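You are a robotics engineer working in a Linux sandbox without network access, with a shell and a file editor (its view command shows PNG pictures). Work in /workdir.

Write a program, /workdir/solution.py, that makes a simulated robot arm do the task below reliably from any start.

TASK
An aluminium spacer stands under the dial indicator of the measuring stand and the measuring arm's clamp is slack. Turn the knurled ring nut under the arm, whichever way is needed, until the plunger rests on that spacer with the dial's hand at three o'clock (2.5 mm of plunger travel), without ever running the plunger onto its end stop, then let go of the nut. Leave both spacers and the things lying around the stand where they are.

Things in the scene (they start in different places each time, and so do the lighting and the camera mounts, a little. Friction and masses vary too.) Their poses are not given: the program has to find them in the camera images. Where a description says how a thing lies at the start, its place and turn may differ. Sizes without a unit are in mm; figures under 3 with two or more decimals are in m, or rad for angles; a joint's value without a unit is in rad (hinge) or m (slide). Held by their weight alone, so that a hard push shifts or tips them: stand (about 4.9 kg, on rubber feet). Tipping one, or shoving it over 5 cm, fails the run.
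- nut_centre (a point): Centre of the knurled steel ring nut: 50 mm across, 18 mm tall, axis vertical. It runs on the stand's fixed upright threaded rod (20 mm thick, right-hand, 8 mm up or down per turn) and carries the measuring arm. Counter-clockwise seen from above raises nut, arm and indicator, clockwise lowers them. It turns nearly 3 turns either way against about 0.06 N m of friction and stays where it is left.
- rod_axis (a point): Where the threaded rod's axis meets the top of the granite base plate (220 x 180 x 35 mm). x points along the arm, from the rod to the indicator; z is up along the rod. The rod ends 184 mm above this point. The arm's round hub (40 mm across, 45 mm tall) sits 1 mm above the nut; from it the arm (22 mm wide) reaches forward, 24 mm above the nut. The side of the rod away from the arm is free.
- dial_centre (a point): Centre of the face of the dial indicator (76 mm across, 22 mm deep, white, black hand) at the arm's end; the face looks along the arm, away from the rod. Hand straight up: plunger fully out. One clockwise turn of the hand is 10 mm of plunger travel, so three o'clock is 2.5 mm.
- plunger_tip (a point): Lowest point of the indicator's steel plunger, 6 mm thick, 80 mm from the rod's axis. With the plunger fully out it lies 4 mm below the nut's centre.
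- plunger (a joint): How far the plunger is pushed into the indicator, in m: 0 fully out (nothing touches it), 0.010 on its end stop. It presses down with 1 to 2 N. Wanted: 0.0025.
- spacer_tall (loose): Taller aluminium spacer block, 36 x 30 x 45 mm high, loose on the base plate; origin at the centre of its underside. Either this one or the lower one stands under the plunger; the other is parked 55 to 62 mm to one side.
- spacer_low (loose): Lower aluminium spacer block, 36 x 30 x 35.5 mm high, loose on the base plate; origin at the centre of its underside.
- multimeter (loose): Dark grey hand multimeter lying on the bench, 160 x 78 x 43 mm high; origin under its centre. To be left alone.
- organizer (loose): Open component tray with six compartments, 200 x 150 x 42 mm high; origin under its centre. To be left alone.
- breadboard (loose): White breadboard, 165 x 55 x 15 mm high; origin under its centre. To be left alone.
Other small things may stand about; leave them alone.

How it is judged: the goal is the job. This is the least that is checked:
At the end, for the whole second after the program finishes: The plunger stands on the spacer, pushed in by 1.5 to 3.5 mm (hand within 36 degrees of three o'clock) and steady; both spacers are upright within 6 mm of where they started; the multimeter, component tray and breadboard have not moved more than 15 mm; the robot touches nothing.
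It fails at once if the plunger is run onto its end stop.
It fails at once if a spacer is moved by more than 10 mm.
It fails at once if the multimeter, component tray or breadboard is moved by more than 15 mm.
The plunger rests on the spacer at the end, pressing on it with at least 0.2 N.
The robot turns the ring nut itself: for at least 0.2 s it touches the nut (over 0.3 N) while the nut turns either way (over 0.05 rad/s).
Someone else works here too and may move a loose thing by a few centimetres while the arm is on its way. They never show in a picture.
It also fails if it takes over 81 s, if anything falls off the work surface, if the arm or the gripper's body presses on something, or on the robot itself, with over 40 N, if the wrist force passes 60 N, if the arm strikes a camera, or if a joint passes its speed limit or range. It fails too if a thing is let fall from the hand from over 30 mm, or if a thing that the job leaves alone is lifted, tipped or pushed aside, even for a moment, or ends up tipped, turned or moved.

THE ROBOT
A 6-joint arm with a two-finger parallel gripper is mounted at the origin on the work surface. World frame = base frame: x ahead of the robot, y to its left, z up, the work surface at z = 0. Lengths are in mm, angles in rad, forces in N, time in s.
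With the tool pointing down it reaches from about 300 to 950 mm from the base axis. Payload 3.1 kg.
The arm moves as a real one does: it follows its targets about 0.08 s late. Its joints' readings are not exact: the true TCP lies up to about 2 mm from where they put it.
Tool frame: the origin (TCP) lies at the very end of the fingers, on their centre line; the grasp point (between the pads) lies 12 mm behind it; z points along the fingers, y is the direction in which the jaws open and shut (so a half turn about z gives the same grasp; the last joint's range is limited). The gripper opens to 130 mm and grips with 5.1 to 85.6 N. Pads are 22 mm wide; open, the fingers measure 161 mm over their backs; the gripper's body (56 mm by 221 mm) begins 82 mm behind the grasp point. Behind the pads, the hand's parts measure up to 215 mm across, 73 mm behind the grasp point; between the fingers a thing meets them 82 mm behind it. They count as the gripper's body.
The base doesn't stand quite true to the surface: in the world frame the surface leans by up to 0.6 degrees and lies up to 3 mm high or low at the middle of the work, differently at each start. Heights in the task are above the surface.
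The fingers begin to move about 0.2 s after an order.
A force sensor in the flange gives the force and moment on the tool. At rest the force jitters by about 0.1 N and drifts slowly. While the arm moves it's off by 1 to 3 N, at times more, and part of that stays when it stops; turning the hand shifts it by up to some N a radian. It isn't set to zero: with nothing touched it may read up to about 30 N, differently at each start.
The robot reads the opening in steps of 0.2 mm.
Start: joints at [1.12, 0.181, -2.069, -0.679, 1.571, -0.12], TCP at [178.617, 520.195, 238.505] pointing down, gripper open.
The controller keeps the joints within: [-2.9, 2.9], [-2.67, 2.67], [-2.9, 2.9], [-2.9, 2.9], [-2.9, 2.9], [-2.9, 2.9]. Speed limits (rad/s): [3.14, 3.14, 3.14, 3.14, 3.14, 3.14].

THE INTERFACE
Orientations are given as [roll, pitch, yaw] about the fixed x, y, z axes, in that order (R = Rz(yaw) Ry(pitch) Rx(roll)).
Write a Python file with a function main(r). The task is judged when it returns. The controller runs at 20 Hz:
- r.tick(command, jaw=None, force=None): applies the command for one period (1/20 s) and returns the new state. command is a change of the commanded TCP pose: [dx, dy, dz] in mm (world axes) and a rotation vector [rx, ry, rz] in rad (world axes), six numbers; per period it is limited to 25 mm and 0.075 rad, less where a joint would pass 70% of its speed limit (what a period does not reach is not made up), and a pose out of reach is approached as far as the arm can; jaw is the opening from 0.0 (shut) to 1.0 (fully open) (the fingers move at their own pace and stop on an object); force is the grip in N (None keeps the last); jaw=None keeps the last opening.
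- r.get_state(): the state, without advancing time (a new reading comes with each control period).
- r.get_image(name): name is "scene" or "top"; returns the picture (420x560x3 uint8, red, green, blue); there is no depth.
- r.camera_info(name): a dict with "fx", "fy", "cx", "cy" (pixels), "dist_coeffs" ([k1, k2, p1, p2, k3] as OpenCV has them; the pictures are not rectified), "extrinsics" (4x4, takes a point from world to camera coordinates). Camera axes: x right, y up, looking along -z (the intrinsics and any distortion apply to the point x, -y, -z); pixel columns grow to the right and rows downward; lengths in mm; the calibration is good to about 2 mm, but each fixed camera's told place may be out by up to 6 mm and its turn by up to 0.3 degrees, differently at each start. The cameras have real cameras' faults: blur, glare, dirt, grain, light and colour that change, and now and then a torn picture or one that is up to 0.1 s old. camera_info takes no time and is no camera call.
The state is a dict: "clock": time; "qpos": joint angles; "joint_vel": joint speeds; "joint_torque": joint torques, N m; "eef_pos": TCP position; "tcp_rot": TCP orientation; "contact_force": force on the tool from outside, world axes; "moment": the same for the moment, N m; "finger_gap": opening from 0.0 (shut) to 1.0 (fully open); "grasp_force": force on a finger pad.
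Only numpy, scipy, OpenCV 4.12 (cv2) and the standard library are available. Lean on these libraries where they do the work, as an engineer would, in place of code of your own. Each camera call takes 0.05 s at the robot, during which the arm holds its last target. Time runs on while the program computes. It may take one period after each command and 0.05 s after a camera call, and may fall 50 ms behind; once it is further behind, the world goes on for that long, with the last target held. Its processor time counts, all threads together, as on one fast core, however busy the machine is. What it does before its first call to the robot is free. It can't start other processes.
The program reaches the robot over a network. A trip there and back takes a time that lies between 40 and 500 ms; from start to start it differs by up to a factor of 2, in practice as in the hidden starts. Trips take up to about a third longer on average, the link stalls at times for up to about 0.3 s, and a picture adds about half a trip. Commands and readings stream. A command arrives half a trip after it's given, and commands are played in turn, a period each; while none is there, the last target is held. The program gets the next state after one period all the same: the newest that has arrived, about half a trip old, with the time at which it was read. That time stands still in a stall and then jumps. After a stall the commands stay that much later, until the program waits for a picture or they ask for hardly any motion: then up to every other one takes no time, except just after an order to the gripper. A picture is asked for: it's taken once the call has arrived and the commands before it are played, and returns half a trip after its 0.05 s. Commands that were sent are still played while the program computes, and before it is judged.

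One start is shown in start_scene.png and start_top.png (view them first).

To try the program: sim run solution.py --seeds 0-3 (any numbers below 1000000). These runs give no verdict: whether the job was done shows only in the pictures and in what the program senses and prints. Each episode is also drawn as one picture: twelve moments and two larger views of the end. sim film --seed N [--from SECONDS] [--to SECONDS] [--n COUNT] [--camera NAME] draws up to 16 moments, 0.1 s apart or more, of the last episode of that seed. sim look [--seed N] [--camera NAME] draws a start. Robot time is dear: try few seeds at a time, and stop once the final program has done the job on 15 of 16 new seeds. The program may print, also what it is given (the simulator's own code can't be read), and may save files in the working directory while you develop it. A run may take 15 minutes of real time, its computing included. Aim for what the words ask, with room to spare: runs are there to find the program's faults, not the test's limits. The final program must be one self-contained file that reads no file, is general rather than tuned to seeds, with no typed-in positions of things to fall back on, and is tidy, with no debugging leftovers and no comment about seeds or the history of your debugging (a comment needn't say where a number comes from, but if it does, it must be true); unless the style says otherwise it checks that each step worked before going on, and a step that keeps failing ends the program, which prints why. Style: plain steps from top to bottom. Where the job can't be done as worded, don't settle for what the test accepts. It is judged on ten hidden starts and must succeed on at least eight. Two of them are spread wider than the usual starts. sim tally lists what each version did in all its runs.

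View /workdir/start_scene.png

View /workdir/start_top.png

```bash
cd /workdir; ls -la; sim --help; sim run --help; sim look --help; sim film --help; nproc; python3 -V
```

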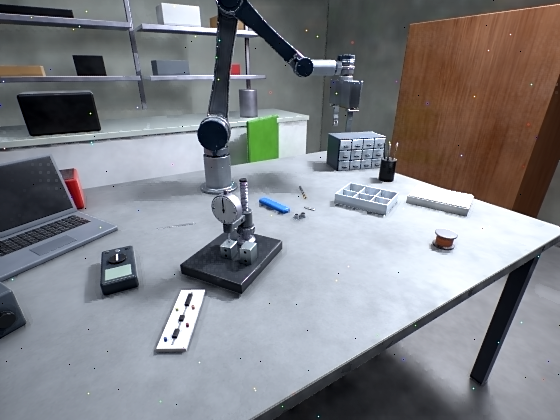

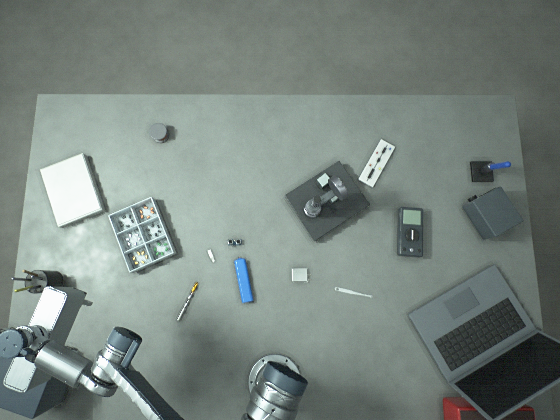

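```text
total 676
drwxr-xr-x  3 agent agent   4096 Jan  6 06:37 .
drwxr-xr-x 23 root  root    4096 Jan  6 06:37 ..
drwxr-xr-x  2 agent agent   4096 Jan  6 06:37 pics
-rw-r--r--  1 agent agent 296728 Jan  1  1970 start_scene.png
-rw-r--r--  1 agent agent 377727 Jan  1  1970 start_top.png
usage: sim [-h] {run,look,film,tally} ...

positional arguments:
  {run,look,film,tally}

options:
  -h, --help            show this help message and exit
usage: sim run [-h] [--seeds SEEDS] [--film] program

positional arguments:
  program

options:
  -h, --help     show this help message and exit
  --seeds SEEDS
  --film
usage: sim look [-h] [--seed SEED] [--camera CAMERA]

options:
  -h, --help       show this help message and exit
  --seed SEED
  --camera CAMERA
usage: sim film [-h] [--seed SEED] [--from START] [--to STOP] [--n N]
                [--camera CAMERA]

options:
  -h, --help       show this help message and exit
  --seed SEED
  --from START
  --to STOP
  --n N
  --camera CAMERA
4
Python 3.13.15
```

```bash
cd /workdir; ls pics; for s in 0 1 2; do sim look --seed $s; done; ls pics; python3 -c "
import cv2
a=cv2.imread('start_scene.png')[160:300,165:305];b=cv2.imread('start_top.png')[130:270,260:400]
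import numpy as np
cv2.imwrite('z.png',cv2.resize(np.hstack([a,b]),None,fx=6,fy=6,interpolation=cv2.INTER_CUBIC))"
```

View /workdir/z.png

```text
picture: /workdir/pics/look_1.png
picture: /workdir/pics/look_2.png
picture: /workdir/pics/look_3.png
look_1.png
look_2.png
look_3.png
```

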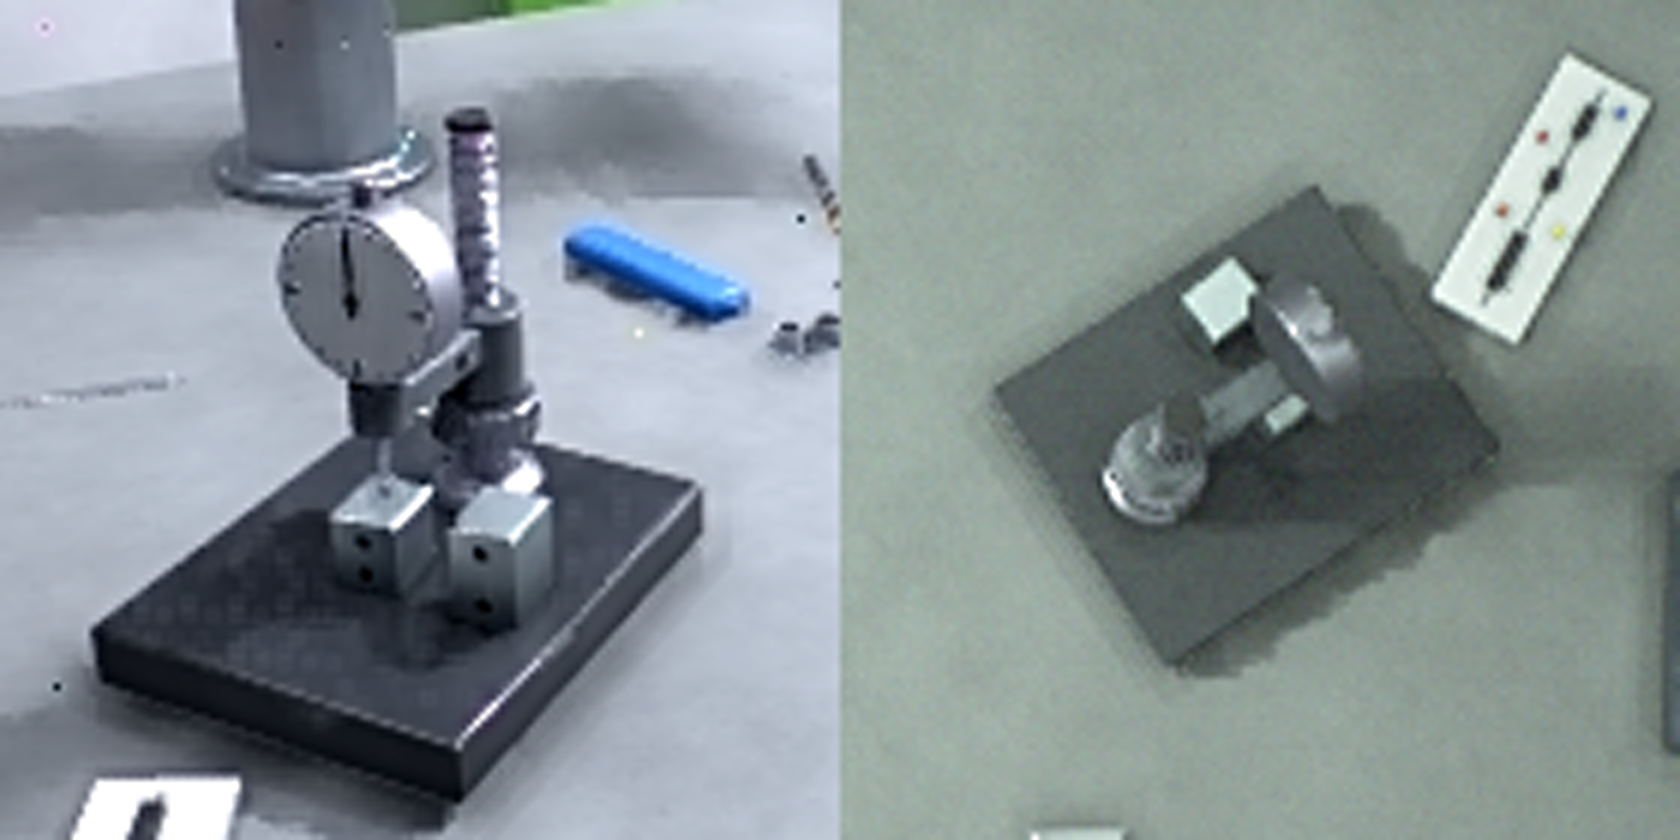

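View /workdir/pics/look_1.png

View /workdir/pics/look_2.png

View /workdir/pics/look_3.png

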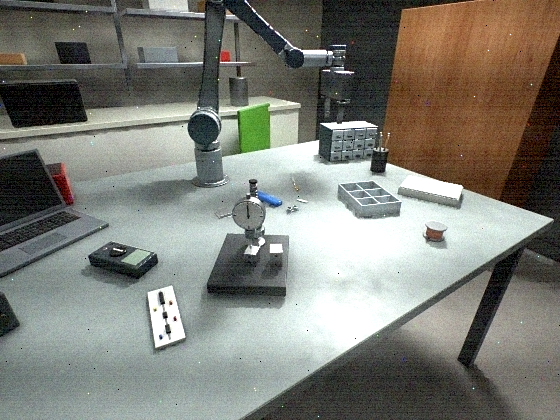

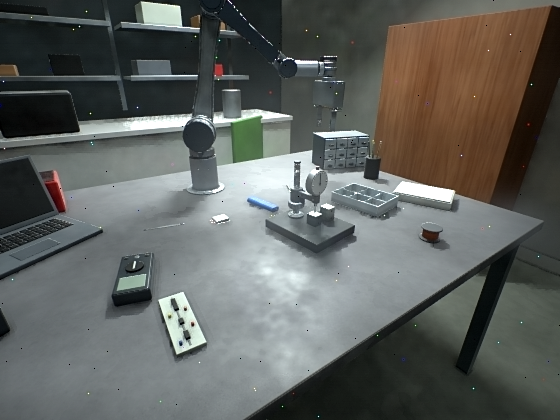

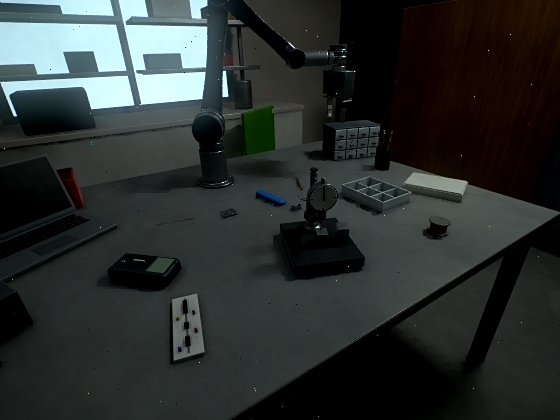

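```bash
cd /workdir; mkdir -p data; cat > cap.py <<'E'
import numpy as np, pickle, time, os
def main(r):
    d={'info':{n:r.camera_info(n) for n in('scene','top')},'scene':[],'top':[]}
    s=r.get_state(); d['state']=s
    for i in range(5):
        for n in('scene','top'): d[n].append(r.get_image(n))
    print(r.get_state()['clock'], d['info']['scene']['extrinsics'][0])
    s=r.tick([0]*6); print(s['clock'])
    pickle.dump(d,open('data/cap_%d.pkl'%time.time_ns(),'wb'))
E
time sim run cap.py --seeds 0-5; ls data; python3 -c "
import pickle,glob,numpy as np
np.set_printoptions(precision=4,suppress=True)
for f in sorted(glob.glob('data/*'))[:2]:
    d=pickle.load(open(f,'rb'));print(d['info'],d['state'])
    for n in d['info']: print(np.linalg.inv(d['info'][n]['extrinsics']))
"
```

```text
seed 0: ran (2.5 s)
  peaks (forces smoothed over 0.04 s; joint_speed as a share of its limit): {'wrist_N': 0.02, 'joint_speed': 0.0}
  printed:
    1.1083 [ 5.43626059e-01  8.39286913e-01  8.25752716e-03 -3.02980811e+02]
    1.1583
seed 1: ran (2.6 s, 0.1 s of it while the program computed)
  peaks (forces smoothed over 0.04 s; joint_speed as a share of its limit): {'wrist_N': 0.33, 'joint_speed': 0.0}
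  printed:
    1.2083 [ 5.66956020e-01  8.23739869e-01  3.67433820e-03 -3.23964944e+02]
    1.2583
seed 2: ran (2.58 s, 0.05 s of it while the program computed)
  peaks (forces smoothed over 0.04 s; joint_speed as a share of its limit): {'wrist_N': 0.02, 'joint_speed': 0.0}
  printed:
    1.1833 [ 5.30725999e-01  8.47414220e-01 -1.48004691e-02 -2.87085950e+02]
    1.2333
seed 3: ran (2.66 s)
  peaks (forces smoothed over 0.04 s; joint_speed as a share of its limit): {'wrist_N': 0.34, 'joint_speed': 0.0}
  printed:
    1.2583 [ 5.40050563e-01  8.41630719e-01  1.76681386e-03 -2.95083776e+02]
    1.3083
seed 4: ran (2.49 s)
  peaks (forces smoothed over 0.04 s; joint_speed as a share of its limit): {'wrist_N': 0.02, 'joint_speed': 0.0}
  printed:
    1.1 [ 5.32977462e-01  8.45995074e-01 -1.50784830e-02 -3.02273155e+02]
    1.15
seed 5: ran (2.53 s)
  peaks (forces smoothed over 0.04 s; joint_speed as a share of its limit): {'wrist_N': 0.02, 'joint_speed': 0.0}
  printed:
    1.1333 [ 5.51138121e-01  8.34026607e-01  2.54241844e-02 -3.14599106e+02]
    1.1833
seed 0 drawn, picture: /workdir/pics/film_6_0.png
seed 1 drawn, picture: /workdir/pics/film_6_1.png
seed 2 drawn, picture: /workdir/pics/film_6_2.png
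seed 3 drawn, picture: /workdir/pics/film_6_3.png
seed 4 drawn, picture: /workdir/pics/film_6_4.png
seed 5 drawn, picture: /workdir/pics/film_6_5.png
6 run
cap_1799217564294231419.pkl
cap_1799217565411165984.pkl
cap_1799217565552128561.pkl
cap_1799217569589866473.pkl
cap_1799217580079009797.pkl
cap_1799217580824814662.pkl
{'scene': {'fx': 305.08333333333337, 'fy': 305.08333333333337, 'cx': 279.7916666666667, 'cy': 209.79166666666666, 'dist_coeffs': array([0., 0., 0., 0., 0.]), 'extrinsics': array([[    0.567 ,     0.8237,     0.0037,  -323.9649],
       [   -0.3373,     0.2281,     0.9134,    95.3182],
       [    0.7515,    -0.5191,     0.4071, -1331.8751],
       [    0.    ,     0.    ,     0.    ,     1.    ]])}, 'top': {'fx': 428.39124999999996, 'fy': 428.39124999999996, 'cx': 276.79625000000004, 'cy': 189.97875, 'dist_coeffs': array([0., 0., 0., 0., 0.]), 'extrinsics': array([[   -0.038 ,    -0.9992,    -0.0086,    12.5201],
       [    0.9789,    -0.0389,     0.2006,  -596.6043],
       [   -0.2008,    -0.0008,     0.9796, -1351.6922],
       [    0.    ,     0.    ,     0.    ,     1.    ]])}} {'clock': 0.0, 'qpos': array([ 1.1214,  0.1848, -2.0735, -0.6769,  1.5734, -0.1201]), 'joint_vel': array([-0.0003,  0.0023, -0.0034,  0.0015,  0.0016,  0.0012]), 'joint_torque': array([ -0.1732, -21.7076,  14.6397,  -4.369 ,  -0.048 ,   0.0056]), 'eef_pos': array([176.1558, 518.4433, 233.9345]), 'tcp_rot': array([-3.1377,  0.0102,  1.2415]), 'contact_force': array([ 0.5975, -5.4574, -2.2619]), 'moment': array([-0.051 ,  0.0242, -0.0576]), 'grasp_force': 0.0, 'finger_gap': 1.000230096640589}
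[[   0.567    -0.3373    0.7515 1216.7683]
 [   0.8237    0.2281   -0.5191 -446.2163]
 [   0.0037    0.9134    0.4071  456.3945]
 [   0.        0.        0.        1.    ]]
[[  -0.038     0.9789   -0.2008  313.0858]
 [  -0.9992   -0.0389   -0.0008  -11.744 ]
 [  -0.0086    0.2006    0.9796 1443.9546]
 [   0.        0.        0.        1.    ]]
{'scene': {'fx': 305.08333333333337, 'fy': 305.08333333333337, 'cx': 279.7916666666667, 'cy': 209.79166666666666, 'dist_coeffs': array([0., 0., 0., 0., 0.]), 'extrinsics': array([[    0.5307,     0.8474,    -0.0148,  -287.0859],
       [   -0.3702,     0.2475,     0.8953,   126.5876],
       [    0.7624,    -0.4697,     0.4451, -1350.2205],
       [    0.    ,     0.    ,     0.    ,     1.    ]])}, 'top': {'fx': 428.39124999999996, 'fy': 428.39124999999996, 'cx': 276.79625000000004, 'cy': 189.97875, 'dist_coeffs': array([0., 0., 0., 0., 0.]), 'extrinsics': array([[   -0.0914,    -0.9958,    -0.0047,    29.533 ],
       [    0.974 ,    -0.0903,     0.2078,  -602.9707],
       [   -0.2074,     0.0144,     0.9782, -1350.2186],
       [    0.    ,     0.    ,     0.    ,     1.    ]])}} {'clock': 0.0, 'qpos': array([ 1.1199,  0.1848, -2.0694, -0.6768,  1.5733, -0.1201]), 'joint_vel': array([-0.0005, -0.0006,  0.0013,  0.0003,  0.001 , -0.0014]), 'joint_torque': array([ -0.1206, -22.018 ,  18.3901,  -4.4227,   0.0759,  -0.0043]), 'eef_pos': array([177.774 , 519.8692, 235.7942]), 'tcp_rot': array([-3.1383,  0.0063,  1.24  ]), 'contact_force': array([-0.235 , -1.694 , -7.6103]), 'moment': array([ 0.0617,  0.1054, -0.0242]), 'grasp_force': 0.0, 'finger_gap': 1.000230096640589}
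[[   0.5307   -0.3702    0.7624 1228.6337]
 [   0.8474    0.2475   -0.4697 -422.2575]
 [  -0.0148    0.8953    0.4451  483.4212]
 [   0.        0.        0.        1.    ]]
[[  -0.0914    0.974    -0.2074  310.0174]
 [  -0.9958   -0.0903    0.0144   -5.6169]
 [  -0.0047    0.2078    0.9782 1446.1652]
 [   0.        0.        0.        1.    ]]

real	0m48.646s
user	0m0.051s
sys	0m0.051s
```

```bash
cd /workdir; cat > view.py <<'E'
import pickle,glob,numpy as np,cv2
fs=sorted(glob.glob('data/cap*'))
rows=[]
for f in fs:
    d=pickle.load(open(f,'rb'))
    rows.append(np.hstack([np.median(d[n],0).astype(np.uint8)[...,::-1] for n in('scene','top')]))
cv2.imwrite('z.png',np.hstack([np.vstack(rows[:3]),np.vstack(rows[3:6])]))
E
python3 view.py
```

View /workdir/z.png

View /workdir/pics/film_6_1.png

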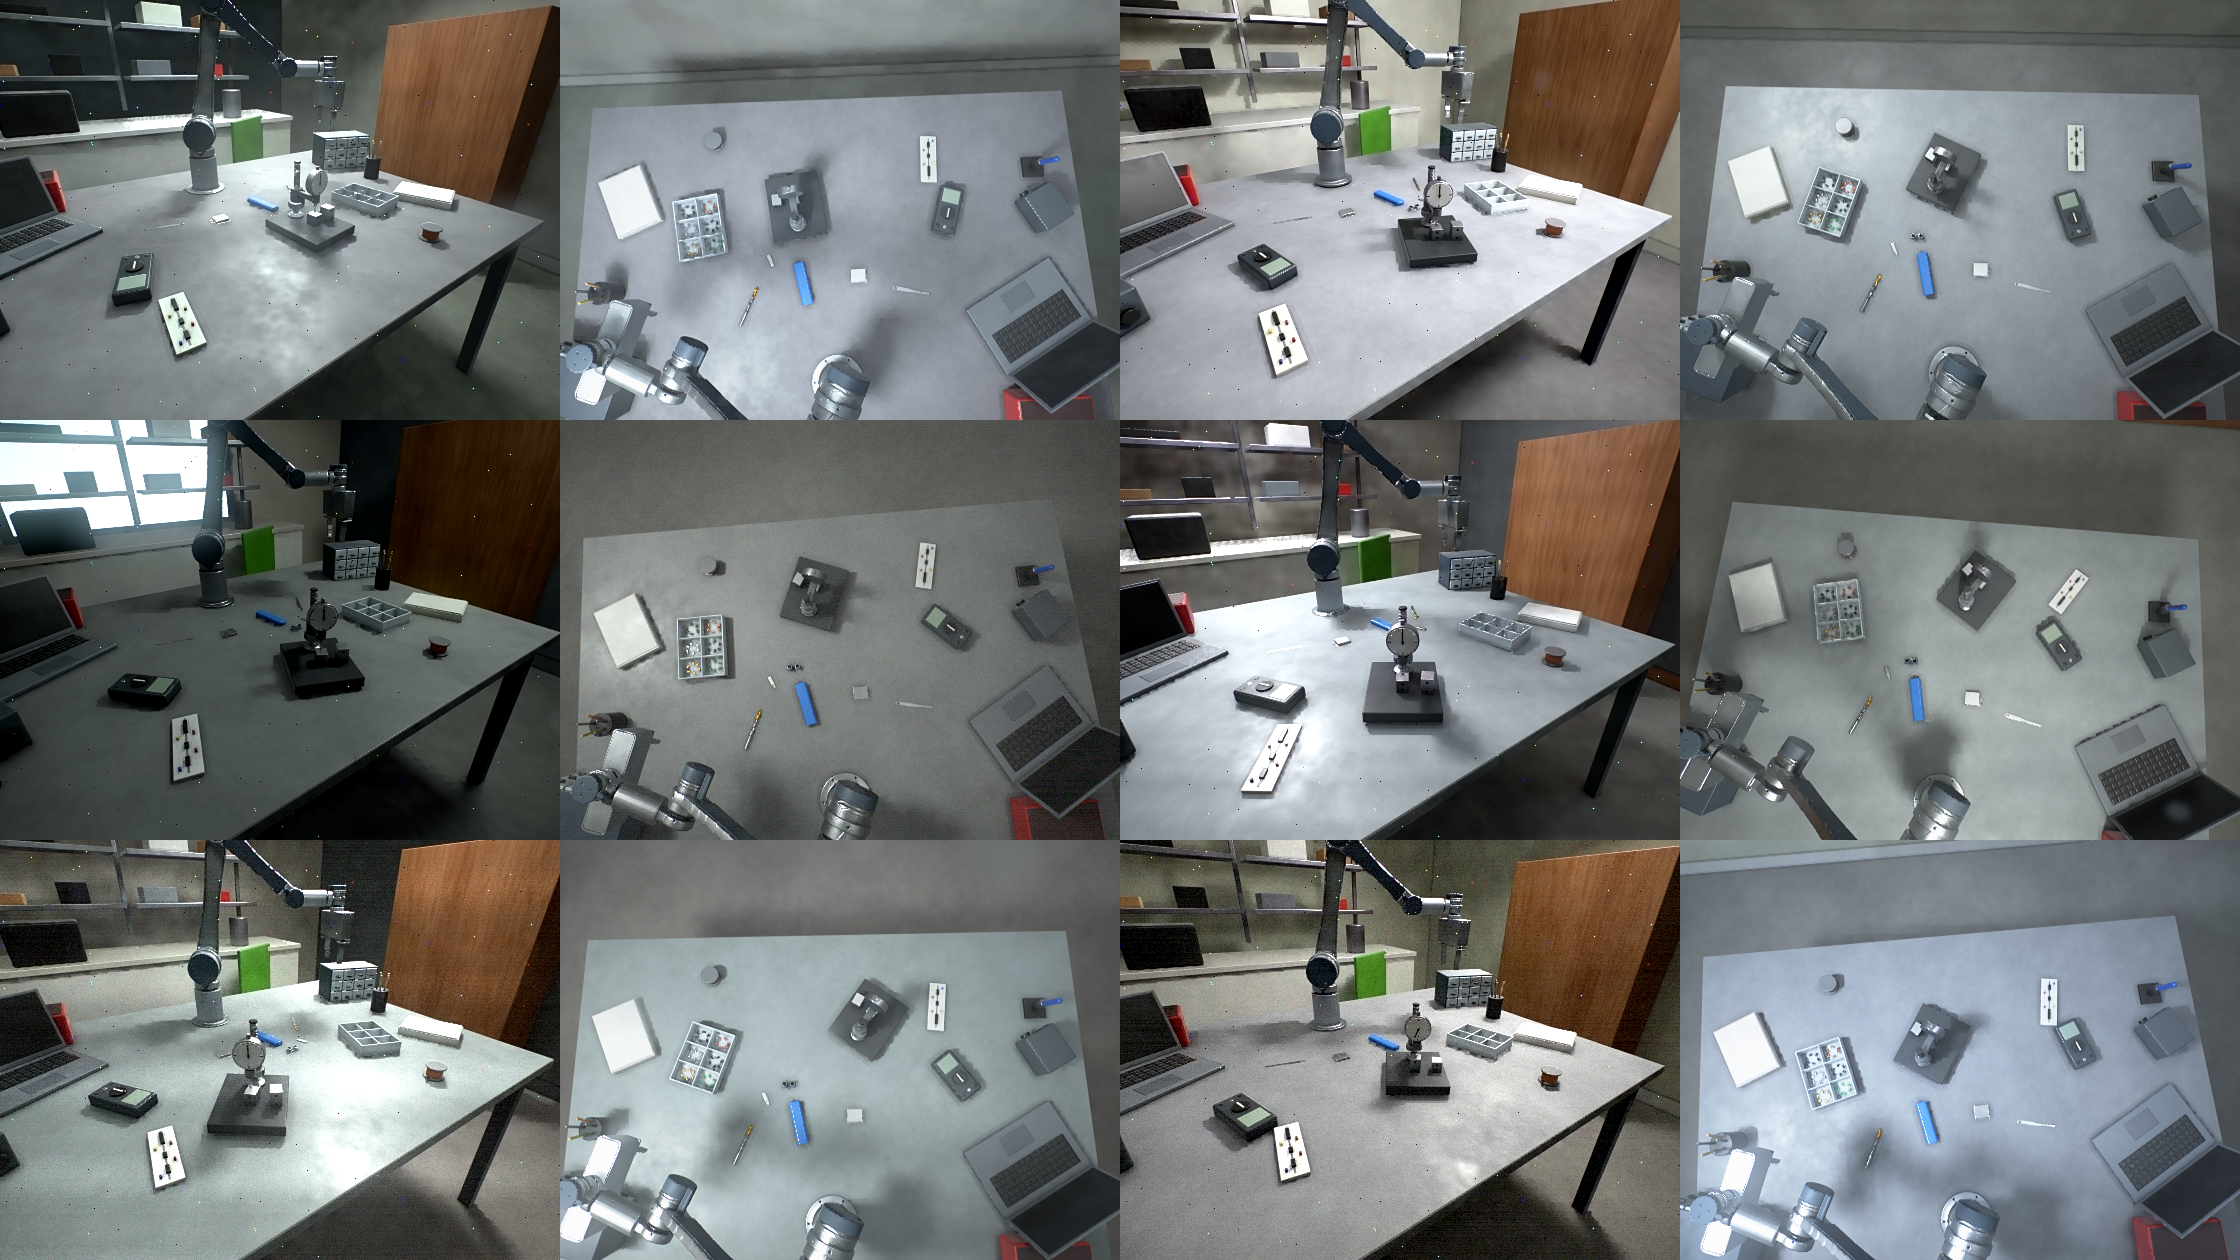

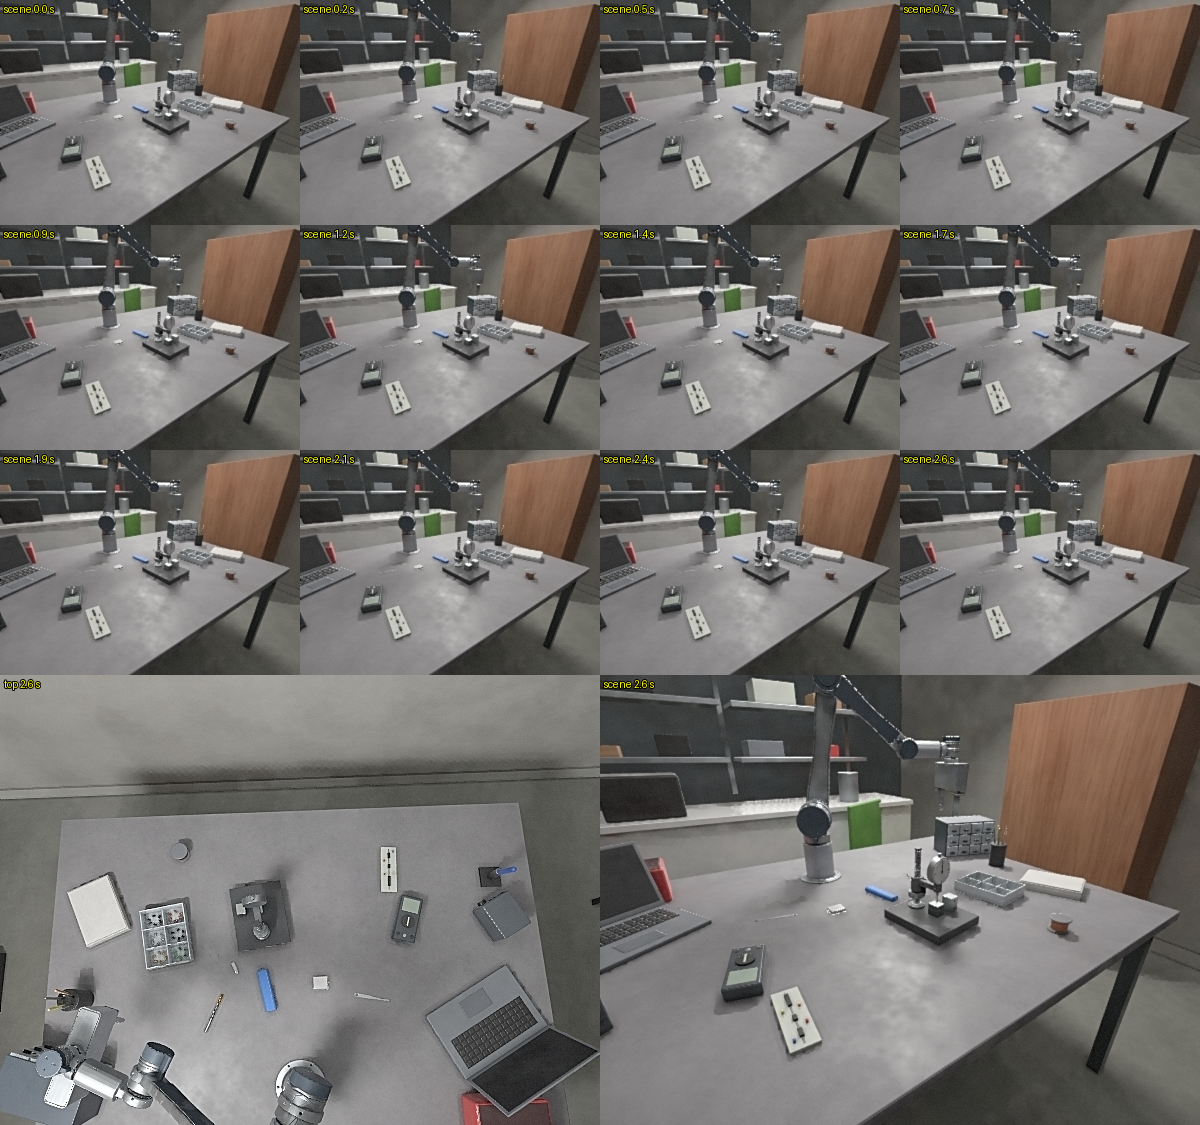

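```bash
cd /workdir; cat > view.py <<'E'
import pickle,glob,numpy as np,cv2
fs=sorted(glob.glob('data/cap*'))
C=[(310,205),(322,220),(250,230),(318,215),(283,245),(297,215)]
T=[(238,205),(258,175),(312,180),(263,172),(295,170),(252,203)]
a=[];b=[]
for f,c,t in zip(fs,C,T):
    d=pickle.load(open(f,'rb'))
    for n,p,l in(('scene',c,a),('top',t,b)):
        im=np.median(d[n],0)[...,::-1][p[1]-62:p[1]+62,p[0]-55:p[0]+55]
        im=(np.clip(im/np.percentile(im,99),0,1)**.7*255).astype(np.uint8)
        l.append(cv2.resize(im,None,fx=6,fy=6,interpolation=cv2.INTER_CUBIC))
cv2.imwrite('z.png',np.vstack([np.hstack(a[:3]),np.hstack(a[3:])]))
cv2.imwrite('z2.png',np.vstack([np.hstack(b[:3]),np.hstack(b[3:])]))
E
python3 view.py
```

View /workdir/z.png

View /workdir/z2.png

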